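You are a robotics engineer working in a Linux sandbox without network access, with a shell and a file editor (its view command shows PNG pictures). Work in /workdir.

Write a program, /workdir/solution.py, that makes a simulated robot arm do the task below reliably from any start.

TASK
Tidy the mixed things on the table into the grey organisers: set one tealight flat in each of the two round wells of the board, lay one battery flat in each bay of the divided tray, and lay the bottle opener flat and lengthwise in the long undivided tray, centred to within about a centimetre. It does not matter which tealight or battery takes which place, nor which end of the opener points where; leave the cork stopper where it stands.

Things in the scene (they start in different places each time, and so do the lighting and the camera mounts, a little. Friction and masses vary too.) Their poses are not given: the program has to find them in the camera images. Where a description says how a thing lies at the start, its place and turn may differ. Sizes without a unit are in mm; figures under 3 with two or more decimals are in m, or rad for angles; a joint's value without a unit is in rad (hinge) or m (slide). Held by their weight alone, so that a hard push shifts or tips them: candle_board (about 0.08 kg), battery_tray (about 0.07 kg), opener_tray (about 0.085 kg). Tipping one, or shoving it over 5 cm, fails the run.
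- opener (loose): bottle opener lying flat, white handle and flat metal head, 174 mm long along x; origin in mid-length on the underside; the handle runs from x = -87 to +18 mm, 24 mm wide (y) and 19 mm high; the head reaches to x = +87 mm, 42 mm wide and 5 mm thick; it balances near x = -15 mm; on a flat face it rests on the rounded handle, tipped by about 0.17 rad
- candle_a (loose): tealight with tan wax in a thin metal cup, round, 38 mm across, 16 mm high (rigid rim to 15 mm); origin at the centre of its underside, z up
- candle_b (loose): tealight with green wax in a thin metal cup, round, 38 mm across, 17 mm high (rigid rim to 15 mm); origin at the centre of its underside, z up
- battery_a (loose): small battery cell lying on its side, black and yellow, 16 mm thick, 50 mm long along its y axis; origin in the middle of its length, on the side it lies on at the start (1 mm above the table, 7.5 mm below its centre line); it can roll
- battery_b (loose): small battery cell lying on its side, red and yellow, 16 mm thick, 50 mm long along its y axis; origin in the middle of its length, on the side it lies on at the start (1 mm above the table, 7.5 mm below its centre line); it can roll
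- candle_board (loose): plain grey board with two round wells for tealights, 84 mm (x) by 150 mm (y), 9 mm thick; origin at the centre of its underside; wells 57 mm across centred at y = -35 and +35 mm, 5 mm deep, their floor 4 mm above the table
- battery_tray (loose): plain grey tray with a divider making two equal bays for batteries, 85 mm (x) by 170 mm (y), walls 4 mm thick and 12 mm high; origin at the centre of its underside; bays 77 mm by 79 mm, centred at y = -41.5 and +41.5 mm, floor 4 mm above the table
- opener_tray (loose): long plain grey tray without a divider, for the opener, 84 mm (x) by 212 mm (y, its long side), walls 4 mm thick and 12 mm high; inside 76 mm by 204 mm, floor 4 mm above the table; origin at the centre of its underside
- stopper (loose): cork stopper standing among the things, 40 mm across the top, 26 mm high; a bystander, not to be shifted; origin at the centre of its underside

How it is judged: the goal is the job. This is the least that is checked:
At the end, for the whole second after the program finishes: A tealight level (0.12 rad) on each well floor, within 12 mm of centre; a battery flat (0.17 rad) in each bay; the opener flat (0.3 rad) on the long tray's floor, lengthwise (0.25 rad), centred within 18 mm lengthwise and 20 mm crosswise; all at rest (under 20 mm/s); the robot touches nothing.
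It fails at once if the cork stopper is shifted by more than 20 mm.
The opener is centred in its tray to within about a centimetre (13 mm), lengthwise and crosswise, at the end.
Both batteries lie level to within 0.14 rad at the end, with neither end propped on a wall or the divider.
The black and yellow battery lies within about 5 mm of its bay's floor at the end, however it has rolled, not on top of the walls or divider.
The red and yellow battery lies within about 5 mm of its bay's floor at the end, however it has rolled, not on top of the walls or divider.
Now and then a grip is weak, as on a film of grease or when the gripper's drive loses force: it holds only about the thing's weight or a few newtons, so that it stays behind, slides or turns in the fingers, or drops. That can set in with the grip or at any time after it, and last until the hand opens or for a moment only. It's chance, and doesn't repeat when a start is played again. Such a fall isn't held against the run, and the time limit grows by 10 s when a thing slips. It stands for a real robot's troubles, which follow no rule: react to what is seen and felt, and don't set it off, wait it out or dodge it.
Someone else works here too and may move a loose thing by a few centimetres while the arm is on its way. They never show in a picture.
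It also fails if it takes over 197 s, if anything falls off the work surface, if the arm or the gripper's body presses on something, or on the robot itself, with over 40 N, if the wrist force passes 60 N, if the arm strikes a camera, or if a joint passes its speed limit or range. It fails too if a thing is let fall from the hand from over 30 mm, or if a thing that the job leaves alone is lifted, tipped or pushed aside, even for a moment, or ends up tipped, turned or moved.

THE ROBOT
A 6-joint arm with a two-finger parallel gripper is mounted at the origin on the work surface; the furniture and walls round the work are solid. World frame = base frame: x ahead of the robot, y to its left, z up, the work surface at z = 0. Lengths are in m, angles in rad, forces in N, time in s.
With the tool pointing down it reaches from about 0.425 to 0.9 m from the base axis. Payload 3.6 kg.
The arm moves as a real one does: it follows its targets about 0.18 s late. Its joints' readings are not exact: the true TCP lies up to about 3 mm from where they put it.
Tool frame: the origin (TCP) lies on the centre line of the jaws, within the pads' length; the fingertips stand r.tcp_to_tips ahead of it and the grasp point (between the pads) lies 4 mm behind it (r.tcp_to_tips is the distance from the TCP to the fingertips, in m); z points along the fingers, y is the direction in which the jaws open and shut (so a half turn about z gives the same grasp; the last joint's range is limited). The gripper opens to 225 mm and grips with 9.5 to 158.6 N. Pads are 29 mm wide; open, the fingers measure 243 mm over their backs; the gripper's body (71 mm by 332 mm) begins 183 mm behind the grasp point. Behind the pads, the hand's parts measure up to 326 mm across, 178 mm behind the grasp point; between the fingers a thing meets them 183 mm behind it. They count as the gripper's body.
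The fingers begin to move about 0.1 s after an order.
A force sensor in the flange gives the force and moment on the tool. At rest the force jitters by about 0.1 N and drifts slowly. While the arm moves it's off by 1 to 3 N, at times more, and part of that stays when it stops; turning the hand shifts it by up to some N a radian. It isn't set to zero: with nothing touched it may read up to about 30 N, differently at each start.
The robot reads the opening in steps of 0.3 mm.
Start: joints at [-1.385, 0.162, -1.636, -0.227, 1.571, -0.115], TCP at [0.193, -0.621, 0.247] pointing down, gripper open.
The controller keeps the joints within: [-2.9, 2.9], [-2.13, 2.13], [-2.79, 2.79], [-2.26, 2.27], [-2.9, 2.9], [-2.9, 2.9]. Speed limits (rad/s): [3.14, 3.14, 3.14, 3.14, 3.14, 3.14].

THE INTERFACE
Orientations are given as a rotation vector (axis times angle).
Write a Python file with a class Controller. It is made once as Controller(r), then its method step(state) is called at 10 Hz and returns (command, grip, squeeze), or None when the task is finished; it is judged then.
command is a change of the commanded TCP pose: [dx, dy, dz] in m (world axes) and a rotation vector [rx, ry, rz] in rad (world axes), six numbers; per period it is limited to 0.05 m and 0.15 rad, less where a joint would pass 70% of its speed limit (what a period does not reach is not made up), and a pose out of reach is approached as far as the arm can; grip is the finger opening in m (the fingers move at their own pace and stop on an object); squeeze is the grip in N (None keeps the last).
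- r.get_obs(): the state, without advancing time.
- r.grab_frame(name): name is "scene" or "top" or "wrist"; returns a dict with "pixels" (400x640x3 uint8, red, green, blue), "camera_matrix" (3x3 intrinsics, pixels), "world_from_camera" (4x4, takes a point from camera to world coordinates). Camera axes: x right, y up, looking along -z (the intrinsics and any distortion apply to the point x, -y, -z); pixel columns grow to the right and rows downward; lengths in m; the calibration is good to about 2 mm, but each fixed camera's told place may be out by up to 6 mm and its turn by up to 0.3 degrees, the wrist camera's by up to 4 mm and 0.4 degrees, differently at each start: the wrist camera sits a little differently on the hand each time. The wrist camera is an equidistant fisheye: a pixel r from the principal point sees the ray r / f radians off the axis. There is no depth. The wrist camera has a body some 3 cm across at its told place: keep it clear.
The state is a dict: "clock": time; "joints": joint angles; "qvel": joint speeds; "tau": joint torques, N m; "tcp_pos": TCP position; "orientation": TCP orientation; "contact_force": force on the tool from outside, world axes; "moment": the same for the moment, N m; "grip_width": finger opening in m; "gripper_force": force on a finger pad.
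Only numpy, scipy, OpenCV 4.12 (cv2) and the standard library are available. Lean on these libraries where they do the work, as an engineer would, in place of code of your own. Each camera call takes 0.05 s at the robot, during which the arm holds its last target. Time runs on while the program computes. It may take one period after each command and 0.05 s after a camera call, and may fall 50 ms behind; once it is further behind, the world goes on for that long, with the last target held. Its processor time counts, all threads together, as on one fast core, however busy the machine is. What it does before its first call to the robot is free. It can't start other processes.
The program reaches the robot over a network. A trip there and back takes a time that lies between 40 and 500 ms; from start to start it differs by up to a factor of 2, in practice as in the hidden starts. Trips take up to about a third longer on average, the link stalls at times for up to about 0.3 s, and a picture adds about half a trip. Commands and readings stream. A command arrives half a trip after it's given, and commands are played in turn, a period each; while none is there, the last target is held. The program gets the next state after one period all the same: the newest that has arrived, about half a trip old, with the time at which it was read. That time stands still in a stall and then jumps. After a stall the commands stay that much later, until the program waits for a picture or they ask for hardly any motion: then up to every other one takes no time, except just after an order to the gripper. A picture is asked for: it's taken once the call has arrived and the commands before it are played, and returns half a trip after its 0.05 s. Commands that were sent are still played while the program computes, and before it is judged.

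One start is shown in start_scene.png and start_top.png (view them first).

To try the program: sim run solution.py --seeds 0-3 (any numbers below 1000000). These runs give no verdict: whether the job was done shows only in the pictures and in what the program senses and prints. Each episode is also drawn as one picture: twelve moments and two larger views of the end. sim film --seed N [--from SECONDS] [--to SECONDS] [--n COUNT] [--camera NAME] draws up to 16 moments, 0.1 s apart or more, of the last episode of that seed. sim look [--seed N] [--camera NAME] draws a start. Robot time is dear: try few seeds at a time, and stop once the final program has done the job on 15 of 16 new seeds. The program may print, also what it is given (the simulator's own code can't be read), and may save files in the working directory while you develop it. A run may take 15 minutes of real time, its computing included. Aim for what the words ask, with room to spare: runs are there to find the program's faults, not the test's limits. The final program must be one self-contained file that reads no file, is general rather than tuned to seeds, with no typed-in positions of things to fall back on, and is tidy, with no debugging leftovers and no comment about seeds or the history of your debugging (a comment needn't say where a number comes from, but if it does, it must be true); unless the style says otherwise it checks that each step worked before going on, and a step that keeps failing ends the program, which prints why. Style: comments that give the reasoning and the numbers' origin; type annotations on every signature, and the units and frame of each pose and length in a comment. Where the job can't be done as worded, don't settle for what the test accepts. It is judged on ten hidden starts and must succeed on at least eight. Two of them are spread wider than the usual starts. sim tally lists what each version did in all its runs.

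```bash
cd /workdir; ls -la; sim --help; sim run --help; sim film --help; sim look --help; nproc; python3 -V
```

View /workdir/start_scene.png

View /workdir/start_top.png

```text
total 592
drwxr-xr-x  3 agent agent   4096 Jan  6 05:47 .
drwxr-xr-x 23 root  root    4096 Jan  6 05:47 ..
drwxr-xr-x  2 agent agent   4096 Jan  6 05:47 pics
-rw-r--r--  1 agent agent 310574 Jan  1  1970 start_scene.png
-rw-r--r--  1 agent agent 279422 Jan  1  1970 start_top.png
usage: sim [-h] {run,look,film,tally} ...

positional arguments:
  {run,look,film,tally}

options:
  -h, --help            show this help message and exit
usage: sim run [-h] [--seeds SEEDS] [--film] program

positional arguments:
  program

options:
  -h, --help     show this help message and exit
  --seeds SEEDS
  --film
usage: sim film [-h] [--seed SEED] [--from START] [--to STOP] [--n N]
                [--camera CAMERA]

options:
  -h, --help       show this help message and exit
  --seed SEED
  --from START
  --to STOP
  --n N
  --camera CAMERA
usage: sim look [-h] [--seed SEED] [--camera CAMERA]

options:
  -h, --help       show this help message and exit
  --seed SEED
  --camera CAMERA
4
Python 3.13.15
```

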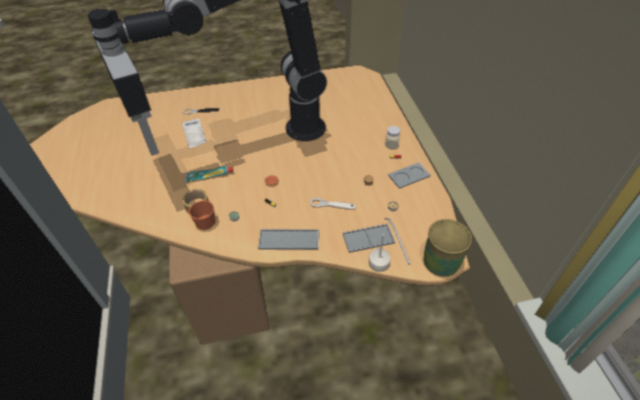

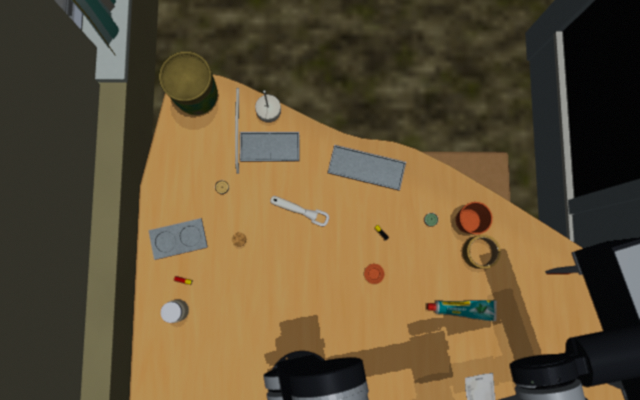

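```bash
cd /workdir; for s in 0 1 2 3 4 5 6 7; do sim look --seed $s --camera top; done; sim look --seed 0 --camera wrist; sim look --seed 1; ls pics; sim tally; python3 -c "import cv2,scipy,numpy;print(cv2.__version__,scipy.__version__,numpy.__version__)"; pip list 2>/dev/null
```

```text
picture: /workdir/pics/look_1.png
picture: /workdir/pics/look_2.png
picture: /workdir/pics/look_3.png
picture: /workdir/pics/look_4.png
picture: /workdir/pics/look_5.png
picture: /workdir/pics/look_6.png
picture: /workdir/pics/look_7.png
picture: /workdir/pics/look_8.png
picture: /workdir/pics/look_9.png
picture: /workdir/pics/look_10.png
look_1.png
look_10.png
look_2.png
look_3.png
look_4.png
look_5.png
look_6.png
look_7.png
look_8.png
look_9.png
no runs yet
4.12.0 1.16.1 2.3.5
```

```bash
cd /workdir; python3 -c "
import cv2,numpy as np
I=[cv2.imread(f'pics/look_{i}.png') for i in range(1,11)]
print([i.shape for i in I])
cv2.imwrite('m.png',np.vstack([np.hstack(I[i:i+2]) for i in (0,2,4,6)]))"
```

View /workdir/m.png

View /workdir/pics/look_9.png

View /workdir/pics/look_10.png

```text
[(400, 640, 3), (400, 640, 3), (400, 640, 3), (400, 640, 3), (400, 640, 3), (400, 640, 3), (400, 640, 3), (400, 640, 3), (400, 640, 3), (400, 640, 3)]
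```

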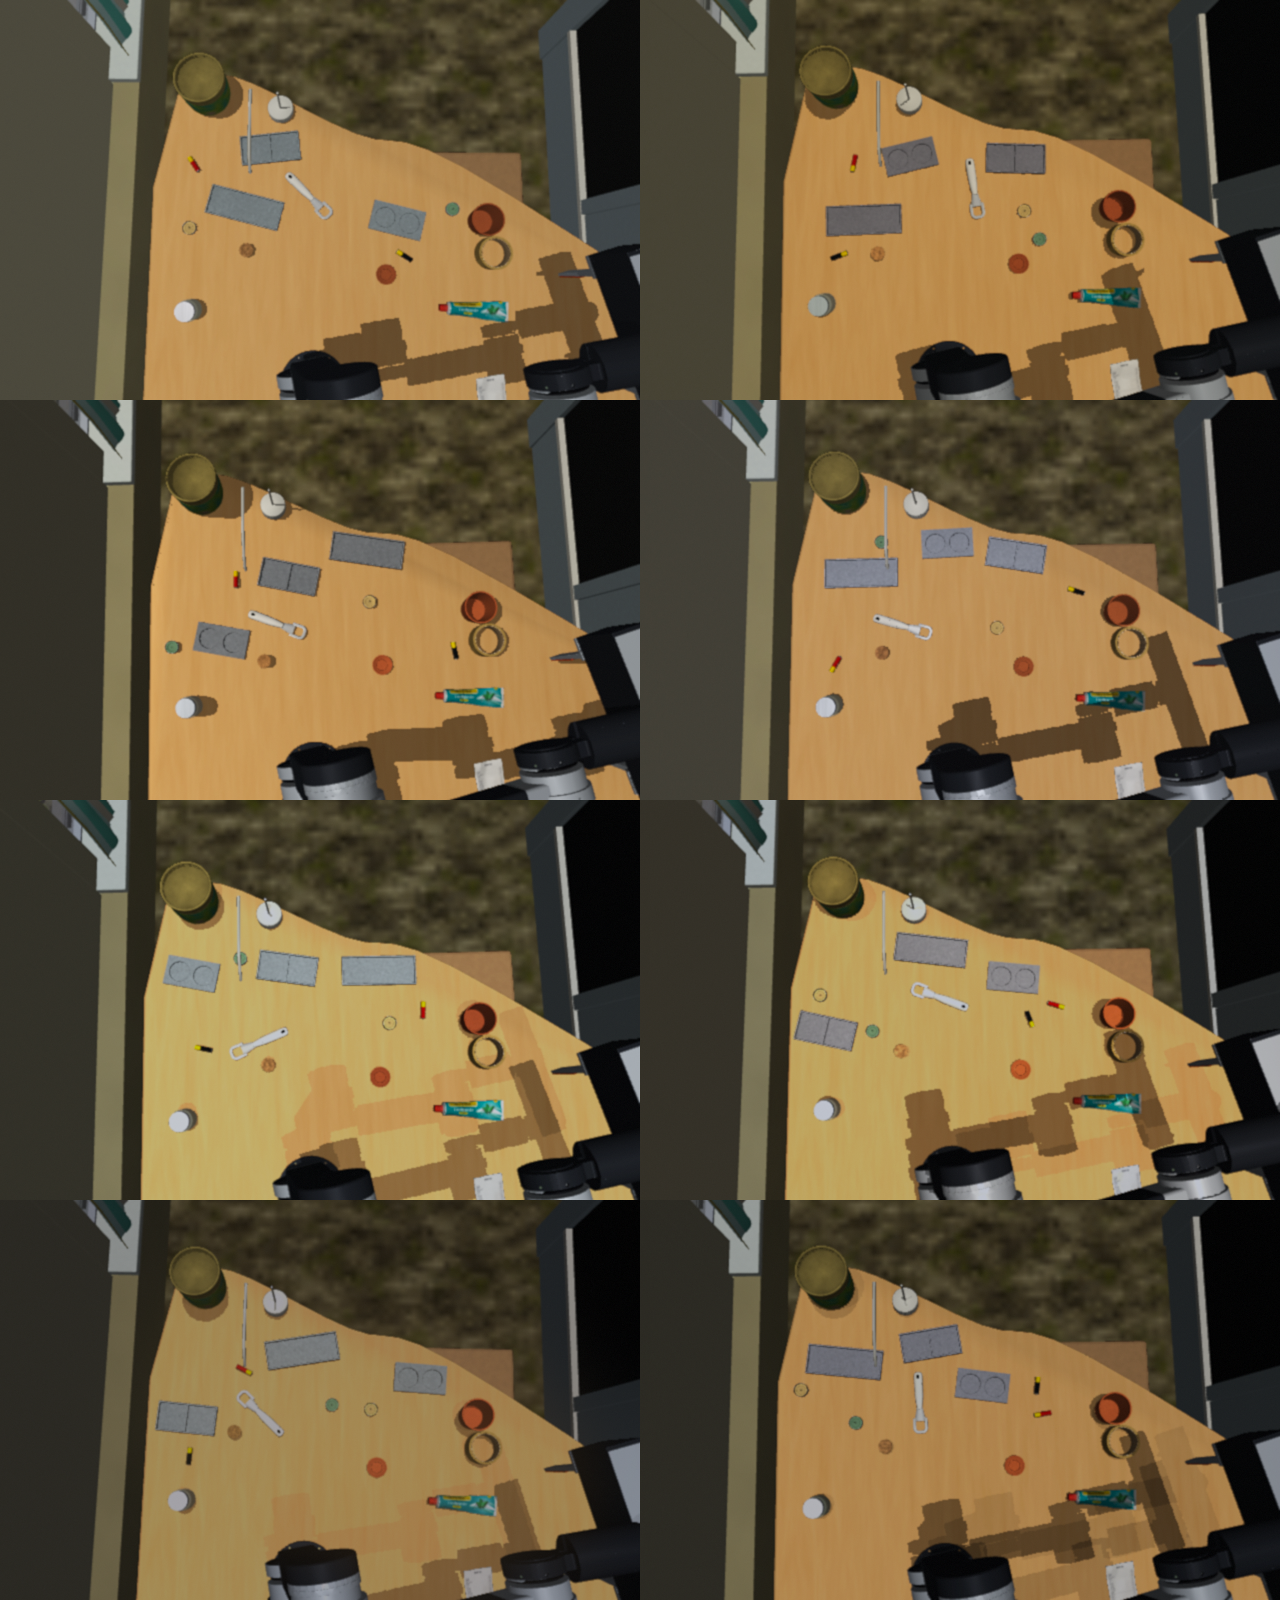

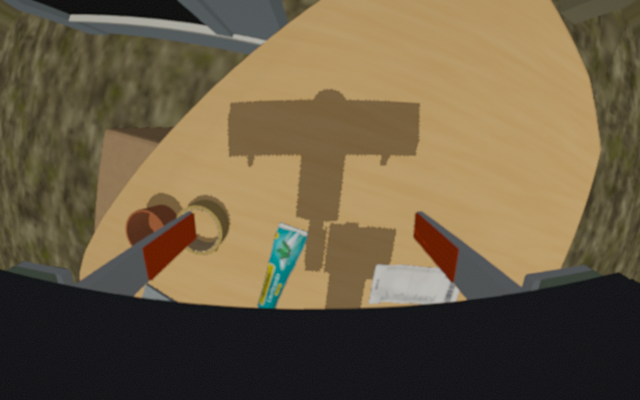

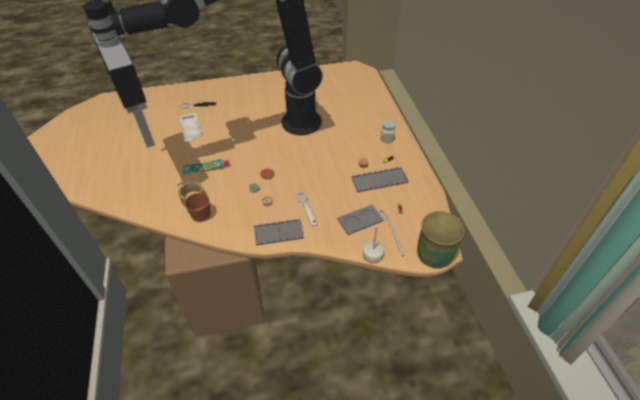

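```bash
cd /workdir; mkdir -p d; cat > probe.py <<'E'
import numpy as np, pickle, time
from scipy.spatial.transform import Rotation as R
np.set_printoptions(precision=4,suppress=True,linewidth=200)
class Controller:
    def __init__(s,r):
        s.r=r; print([a for a in dir(r) if not a.startswith('_')], r.tcp_to_tips)
        o=r.get_obs(); print(o)
        F={}
        for n in ('top','scene','wrist'):
            f=r.grab_frame(n); F[n]=f; print(n,{k:v for k,v in f.items() if k!='pixels'}, r.get_obs()['clock'])
        pickle.dump((o,F),open('d/p0.pkl','wb'))
    def step(s,st): return None
E
sim run probe.py --seeds 4; ls d
```

```text
seed 4: ran (2.74 s)
  peaks (forces smoothed over 0.04 s; joint_speed as a share of its limit): {'wrist_N': 0.3, 'joint_speed': 0.0}
  printed:
    ['Unreachable', 'get_obs', 'grab_frame', 'tcp_to_tips'] 0.008
    {'clock': 0.0, 'joints': array([-1.3853,  0.1619, -1.6363, -0.2264,  1.5708, -0.1153]), 'qvel': array([-0.0003,  0.0007,  0.0003, -0.0004, -0.0007,  0.0004]), 'tau': array([  0.0019, -59.6545,  40.7901, -11.0705,  -0.0013,  -0.0035]), 'tcp_pos': array([ 0.1926, -0.6205,  0.246 ]), 'orientation': array([-2.5287,  1.8631,  0.0011]), 'contact_force': array([-15.4775,  -1.2733,  -4.6939]), 'moment': array([-0.0695,  0.4247,  0.1374]), 'gripper_force': 0.0, 'grip_width': 0.224924}
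    top {'camera_matrix': array([[520.9227,   0.    , 314.7675],
           [  0.    , 520.9227, 202.2551],
           [  0.    ,   0.    ,   1.    ]]), 'world_from_camera': array([[-0.0327,  0.9908, -0.1312,  0.3141],
           [-0.9995, -0.032 ,  0.0081, -0.0115],
           [ 0.0038,  0.1314,  0.9913,  1.4684],
           [ 0.    ,  0.    ,  0.    ,  1.    ]])} 0.35
    scene {'camera_matrix': array([[446.9651,   0.    , 326.056 ],
           [  0.    , 446.9651, 199.286 ],
           [  0.    ,   0.    ,   1.    ]]), 'world_from_camera': array([[ 0.2011, -0.7355,  0.647 ,  1.5925],
           [ 0.9796,  0.149 , -0.1351, -0.2547],
           [ 0.003 ,  0.661 ,  0.7504,  1.3021],
           [ 0.    ,  0.    ,  0.    ,  1.    ]])} 0.8917
    wrist {'camera_matrix': array([[309.7069,   0.    , 319.7284],
           [  0.    , 309.7069, 198.8262],
           [  0.    ,   0.    ,   1.    ]]), 'world_from_camera': array([[-0.955 ,  0.2894,  0.0653,  0.2019],
           [-0.2967, -0.9315, -0.2104, -0.7119],
           [-0.0001, -0.2203,  0.9754,  0.5325],
           [ 0.    ,  0.    ,  0.    ,  1.    ]])} 1.275
1 run
p0.pkl
```

```bash
cd /workdir; cat > a.py <<'E'
import pickle,numpy as np,cv2
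from scipy.spatial.transform import Rotation as R
np.set_printoptions(precision=4,suppress=True,linewidth=200)
o,F=pickle.load(open('d/p0.pkl','rb'))
T=np.eye(4);T[:3,:3]=R.from_rotvec(o['orientation']).as_matrix();T[:3,3]=o['tcp_pos']
print(T);print(np.linalg.inv(T)@F['wrist']['world_from_camera'])
def proj(f,P):
    M=np.linalg.inv(f['world_from_camera']);p=P@M[:3,:3].T+M[:3,3];K=f['camera_matrix']
    return np.stack([K[0,0]*p[...,0]/-p[...,2]+K[0,2],K[1,1]*p[...,1]/p[...,2]+K[1,2]],-1)
X,Y=np.meshgrid(np.arange(1.0,0,-.001),np.arange(.7,-.8,-.001),indexing='ij')
P=np.stack([X,Y,0*X],-1)
out=[]
for n in('top','scene'):
    uv=proj(F[n],P).astype('f');im=cv2.remap(F[n]['pixels'][...,::-1],uv,None,cv2.INTER_CUBIC)
    for i in range(0,1000,100):
        cv2.putText(im,f'{1-i/1000:.1f}',(0,i),0,.5,(255,255,255))
        for j in range(0,1500,100):
            cv2.circle(im,(j,i),1,(255,0,0),-1); cv2.putText(im,f'{.7-j/1000:.1f}',(j,15),0,.5,(255,255,255))
    cv2.imwrite(f'o_{n}.png',im)
E
python3 a.py
```

View /workdir/o_top.png

View /workdir/o_scene.png

```text
[[ 0.2963 -0.9551 -0.0002  0.1926]
 [-0.9551 -0.2963  0.0009 -0.6205]
 [-0.0009 -0.0001 -1.      0.246 ]
 [ 0.      0.      0.      1.    ]]
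[[ 0.0004  0.9756  0.2194  0.0898]
 [ 1.     -0.0004 -0.0001  0.0181]
 [-0.      0.2194 -0.9756 -0.2865]
 [ 0.      0.      0.      1.    ]]
```

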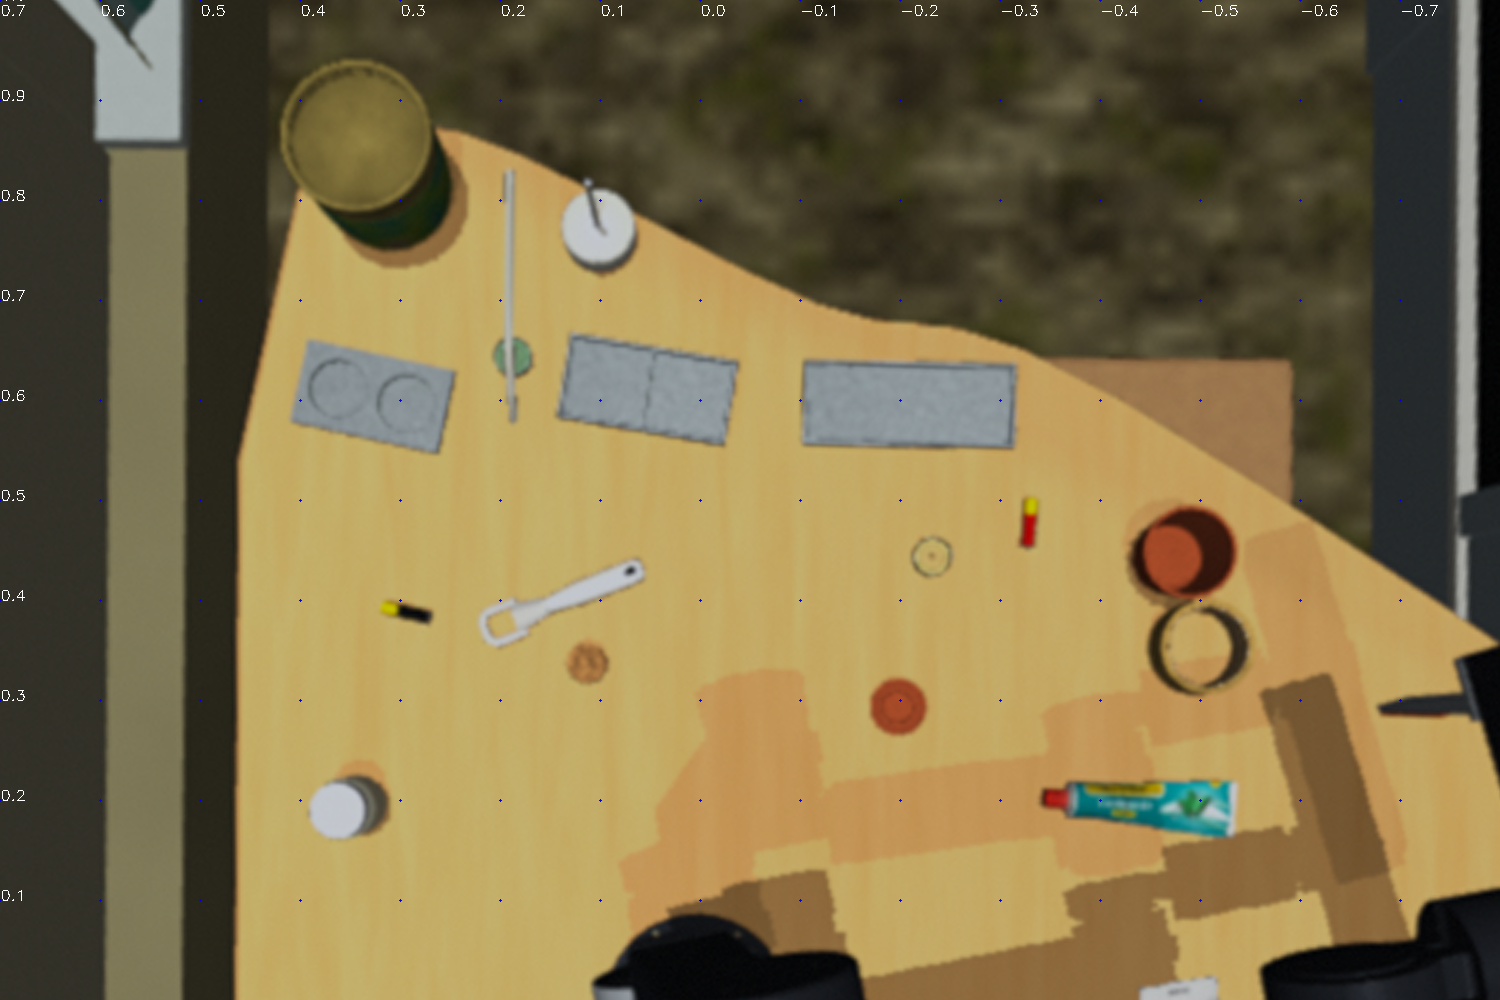

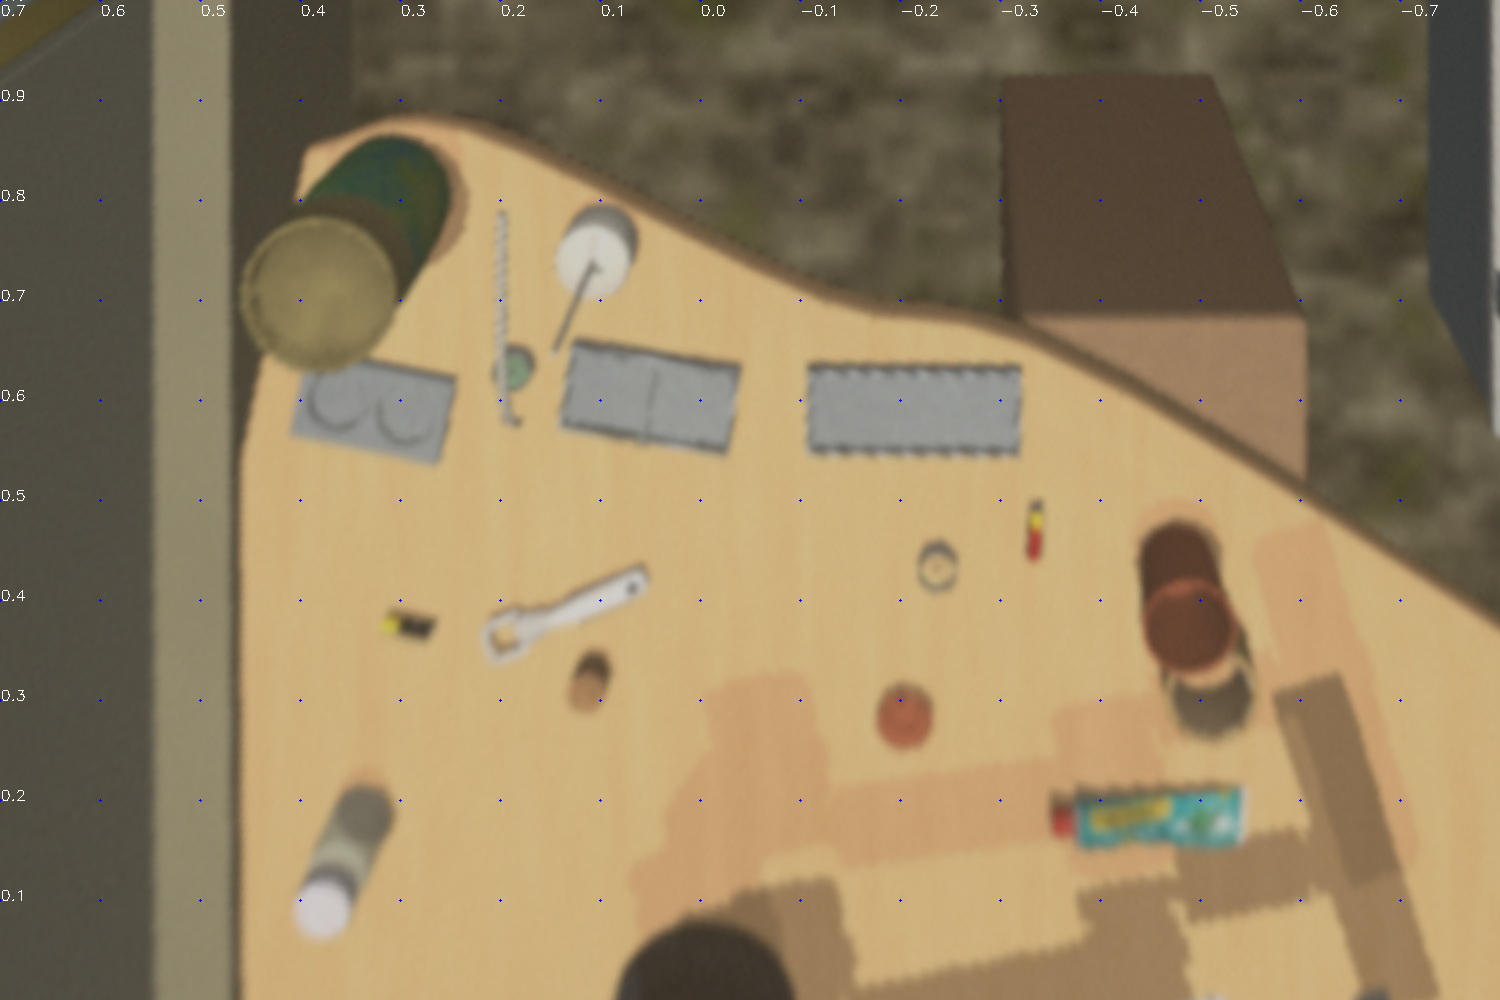

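```bash
cd /workdir; cat > probe.py <<'E'
import numpy as np, pickle, time
from scipy.spatial.transform import Rotation as R
np.set_printoptions(precision=4,suppress=True,linewidth=200)
class Controller:
    def __init__(s,r):
        s.r=r; s.st=r.get_obs(); s.p=s.st['tcp_pos'].copy(); s.R=R.from_rotvec(s.st['orientation'])
        m=s.R.as_matrix(); s.yaw=np.arctan2(m[1,0],m[0,0]); s.g=.225; s.log=[]; s.F=[]; s.gen=s.run()
    def step(s,st):
        s.st=st; s.log.append((st,s.p.copy(),s.yaw,s.g))
        c=next(s.gen,None)
        if c is None: pickle.dump((s.log,s.F),open('d/p1.pkl','wb'))
        return c
    def cmd(s,p,yaw):
        Rn=R.from_euler('z',yaw)*R.from_euler('x',np.pi)
        c=np.r_[p-s.p,(Rn*s.R.inv()).as_rotvec()]; s.p=np.array(p);s.R=Rn;s.yaw=yaw
        return c,s.g,20.
    def wait(s,n):
        for i in range(n): yield s.cmd(s.p,s.yaw)
    def go(s,x,y,z,yaw,v=.3):
        a=np.array([np.hypot(*s.p[:2]),np.arctan2(s.p[1],s.p[0]),s.p[2],s.yaw]);b=np.array([np.hypot(x,y),np.arctan2(y,x),z,yaw])
        n=int(max(np.linalg.norm(s.p-[x,y,z])/v,abs(yaw-s.yaw)/1.)*15)+3
        for i in range(1,n+1):
            t=i/n;q=a+(b-a)*t*t*(3-2*t)
            yield s.cmd(np.array([q[0]*np.cos(q[1]),q[0]*np.sin(q[1]),q[2]]),q[3])
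    def pic(s,tag,cam='wrist'):
        yield from s.wait(5)
        f=s.r.grab_frame(cam);o=s.r.get_obs();s.F.append((tag,f,o));print(tag,o['clock'],o['tcp_pos']-s.p,o['joints'],o['grip_width'],o['gripper_force'])
    def run(s):
        yield from s.pic('start')
        s.g=.07
        yield from s.go(.44,-.23,.2,-.5); yield from s.pic('tan.2')
        yield from s.go(.44,-.23,.05,-.5); yield from s.pic('tan.05')
        yield from s.go(.476,-.328,.05,0); yield from s.pic('red')
        yield from s.go(.595,-.21,.06,-1.57); yield from s.pic('otray')
        yield from s.go(.61,.05,.06,0); yield from s.pic('btray')
        yield from s.go(.64,.186,.07,0); yield from s.pic('green0')
        yield from s.go(.64,.28,.07,1.57); yield from s.pic('green90')
        yield from s.go(.6,.05,.07,-1.57); yield from s.pic('green-90')
        yield from s.go(.6,.3,.06,.4); yield from s.pic('board')
        yield from s.go(.387,.292,.05,1.37); yield from s.pic('black')
        yield from s.go(.405,.12,.06,-1.17); yield from s.pic('opener')
        yield from s.go(.36,-.05,.06,0); yield from s.pic('near')
        yield from s.go(.48,-.05,.016,0); yield from s.wait(8)
        f0=s.st['contact_force'].copy()
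        for i in range(14):
            yield s.cmd(s.p-[0,0,.001],s.yaw); yield from s.wait(6)
            f=s.st['contact_force']-f0;print(s.p[2],s.st['tcp_pos'][2],f)
            if f[2]>12:break
        yield from s.pic('touch')
        yield from s.go(.48,-.05,.05,0)
        yield from s.go(.442,-.229,.05,-.5)
        yield from s.go(.442,-.229,.014,-.5,.1);yield from s.pic('around')
        s.g=0
        yield from s.wait(12);yield from s.pic('shut')
        yield from s.go(.442,-.229,.06,-.5,.1);yield from s.pic('lift')
        yield from s.go(.595,.29,.06,.3);yield from s.pic('overwell');yield from s.pic('top','top');yield from s.pic('scene','scene')
E
sim run probe.py --seeds 4; cat > a.py <<'E'
import pickle,numpy as np,cv2
log,F=pickle.load(open('d/p1.pkl','rb'))
I=[cv2.putText(f['pixels'][...,::-1].copy(),t,(10,380),0,1,(255,255,255)) for t,f,o in F]
while len(I)%12:I.append(I[0]*0)
for k in range(len(I)//12): cv2.imwrite(f'm{k}.png',np.vstack([np.hstack(I[k*12+i:k*12+i+3]) for i in (0,3,6,9)]))
E
python3 a.py
```

View /workdir/m0.png

View /workdir/m1.png

```text
seed 4: ran (67.88 s)
  peaks (forces smoothed over 0.04 s; joint_speed as a share of its limit): {'wrist_N': 54.37, 'joint_speed': 0.38}
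  printed:
    start 0.9083 [ 0.0001 -0.0005  0.0004] [-1.3853  0.1618 -1.6363 -0.2279  1.5708 -0.1153] 0.224924 0.0
    tan.2 4.5667 [ 0.     -0.0003  0.0005] [-0.6334 -0.1686 -2.105  -0.3666  1.5708 -0.1333] 0.070081 0.0
    tan.05 6.675 [ 0.0001 -0.0003  0.0006] [-0.6333  0.1041 -2.4    -0.9346  1.5708 -0.1333] 0.070081 0.0
    red 8.65 [-0.0001 -0.0004  0.0005] [-0.7337  0.2623 -2.1841 -0.8766  1.5708 -0.7338] 0.070081 0.0
    otray 12.2333 [0.0002 0.     0.0005] [-0.4579  0.3395 -2.0206 -0.7896  1.5708  1.112 ] 0.070081 0.0
    btray 15.8333 [ 0.0001 -0.0006  0.0005] [-0.0412  0.3042 -2.0764 -0.8108  1.57   -0.0411] 0.070081 0.0
    green0 17.7083 [ 0.0001 -0.0004  0.0005] [ 0.1699  0.3872 -1.9046 -0.722   1.5707  0.1701] 0.070081 0.0
    green90 21.2583 [ 0.     -0.0003  0.0005] [ 0.3042  0.4471 -1.8046 -0.6813  1.5717 -1.2657] 0.070081 0.0
    green-90 27.25 [ 0.     -0.0002  0.0005] [-0.0413  0.2667 -2.0902 -0.7859  1.57    1.5288] 0.070081 0.0
    board 31.525 [ 0.0002 -0.0007  0.0005] [ 0.3515  0.4116 -1.9034 -0.7454  1.5695 -0.0485] 0.070081 0.0
    black 34.3583 [ 0.     -0.0003  0.0005] [ 0.4903  0.079  -2.4298 -0.9387  1.5717 -0.8797] 0.070081 0.0
    opener 39.4917 [ 0.0001 -0.0002  0.0005] [ 0.1103 -0.1006 -2.5574 -0.8863  1.57    1.2803] 0.070081 0.0
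    near 42.45 [-0.0001 -0.0007  0.0005] [-0.3462 -0.2845 -2.6756 -0.8213  1.5698 -0.3459] 0.070081 0.0
    0.015 0.016010329631099367 [-0.3918  0.2867 -0.268 ]
    0.013999999999999999 0.015499397256684352 [-0.4554 -0.0958  0.2512]
    0.012999999999999998 0.01362635579060183 [-0.4968  0.2151 -0.0927]
    0.011999999999999997 0.012531818613316205 [-0.2454  0.0533  0.167 ]
    0.010999999999999996 0.011539475038529557 [-0.2788 -0.0156  0.2636]
    0.009999999999999995 0.010582933197215 [-0.2518 -0.2222 -0.325 ]
    0.008999999999999994 0.009567969221040896 [-0.2054  0.1099  0.2761]
    0.007999999999999993 0.008520940234672952 [0.209  0.0358 0.0628]
    0.006999999999999993 0.0075915519818432415 [-0.0508  0.0353 -0.1943]
    0.005999999999999993 0.006584117704806949 [ 0.2225 -0.1012 -0.2493]
    0.004999999999999993 0.006303436312086287 [-26.3537   5.1349  44.9118]
    touch 52.8333 [ 0.0003 -0.0003  0.0013] [-0.26    0.2175 -2.4978 -1.1472  1.5709 -0.2601] 0.070081 23.153722495771945
    around 56.3 [ 0.0002 -0.0001  0.0006] [-0.6292  0.2146 -2.4454 -1.0905  1.5715 -0.1293] 0.070081 0.0
    shut 58.5667 [ 0.0001 -0.0003  0.0005] [-0.6293  0.2147 -2.4454 -1.0905  1.5708 -0.1292] 0.037118 9.868803212989405
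    lift 60.4833 [ 0.     -0.0003  0.0005] [-0.6293  0.0801 -2.3814 -0.8917  1.5708 -0.1292] 0.037118 9.868655567388487
    overwell 64.475 [ 0.0001 -0.0003  0.0006] [ 0.3398  0.3953 -1.9305 -0.756   1.5707  0.0399] 0.037118 9.868910541117657
    top 65.475 [ 0.0001 -0.0005  0.0005] [ 0.3399  0.3954 -1.9305 -0.756   1.5701  0.04  ] 0.037118 9.869536630035327
    scene 66.4333 [ 0.0001 -0.0005  0.0005] [ 0.34    0.3954 -1.9305 -0.7561  1.5701  0.04  ] 0.037118 9.868965921023118
seed 4 drawn, picture: /workdir/pics/film_2_4.png
1 run
```

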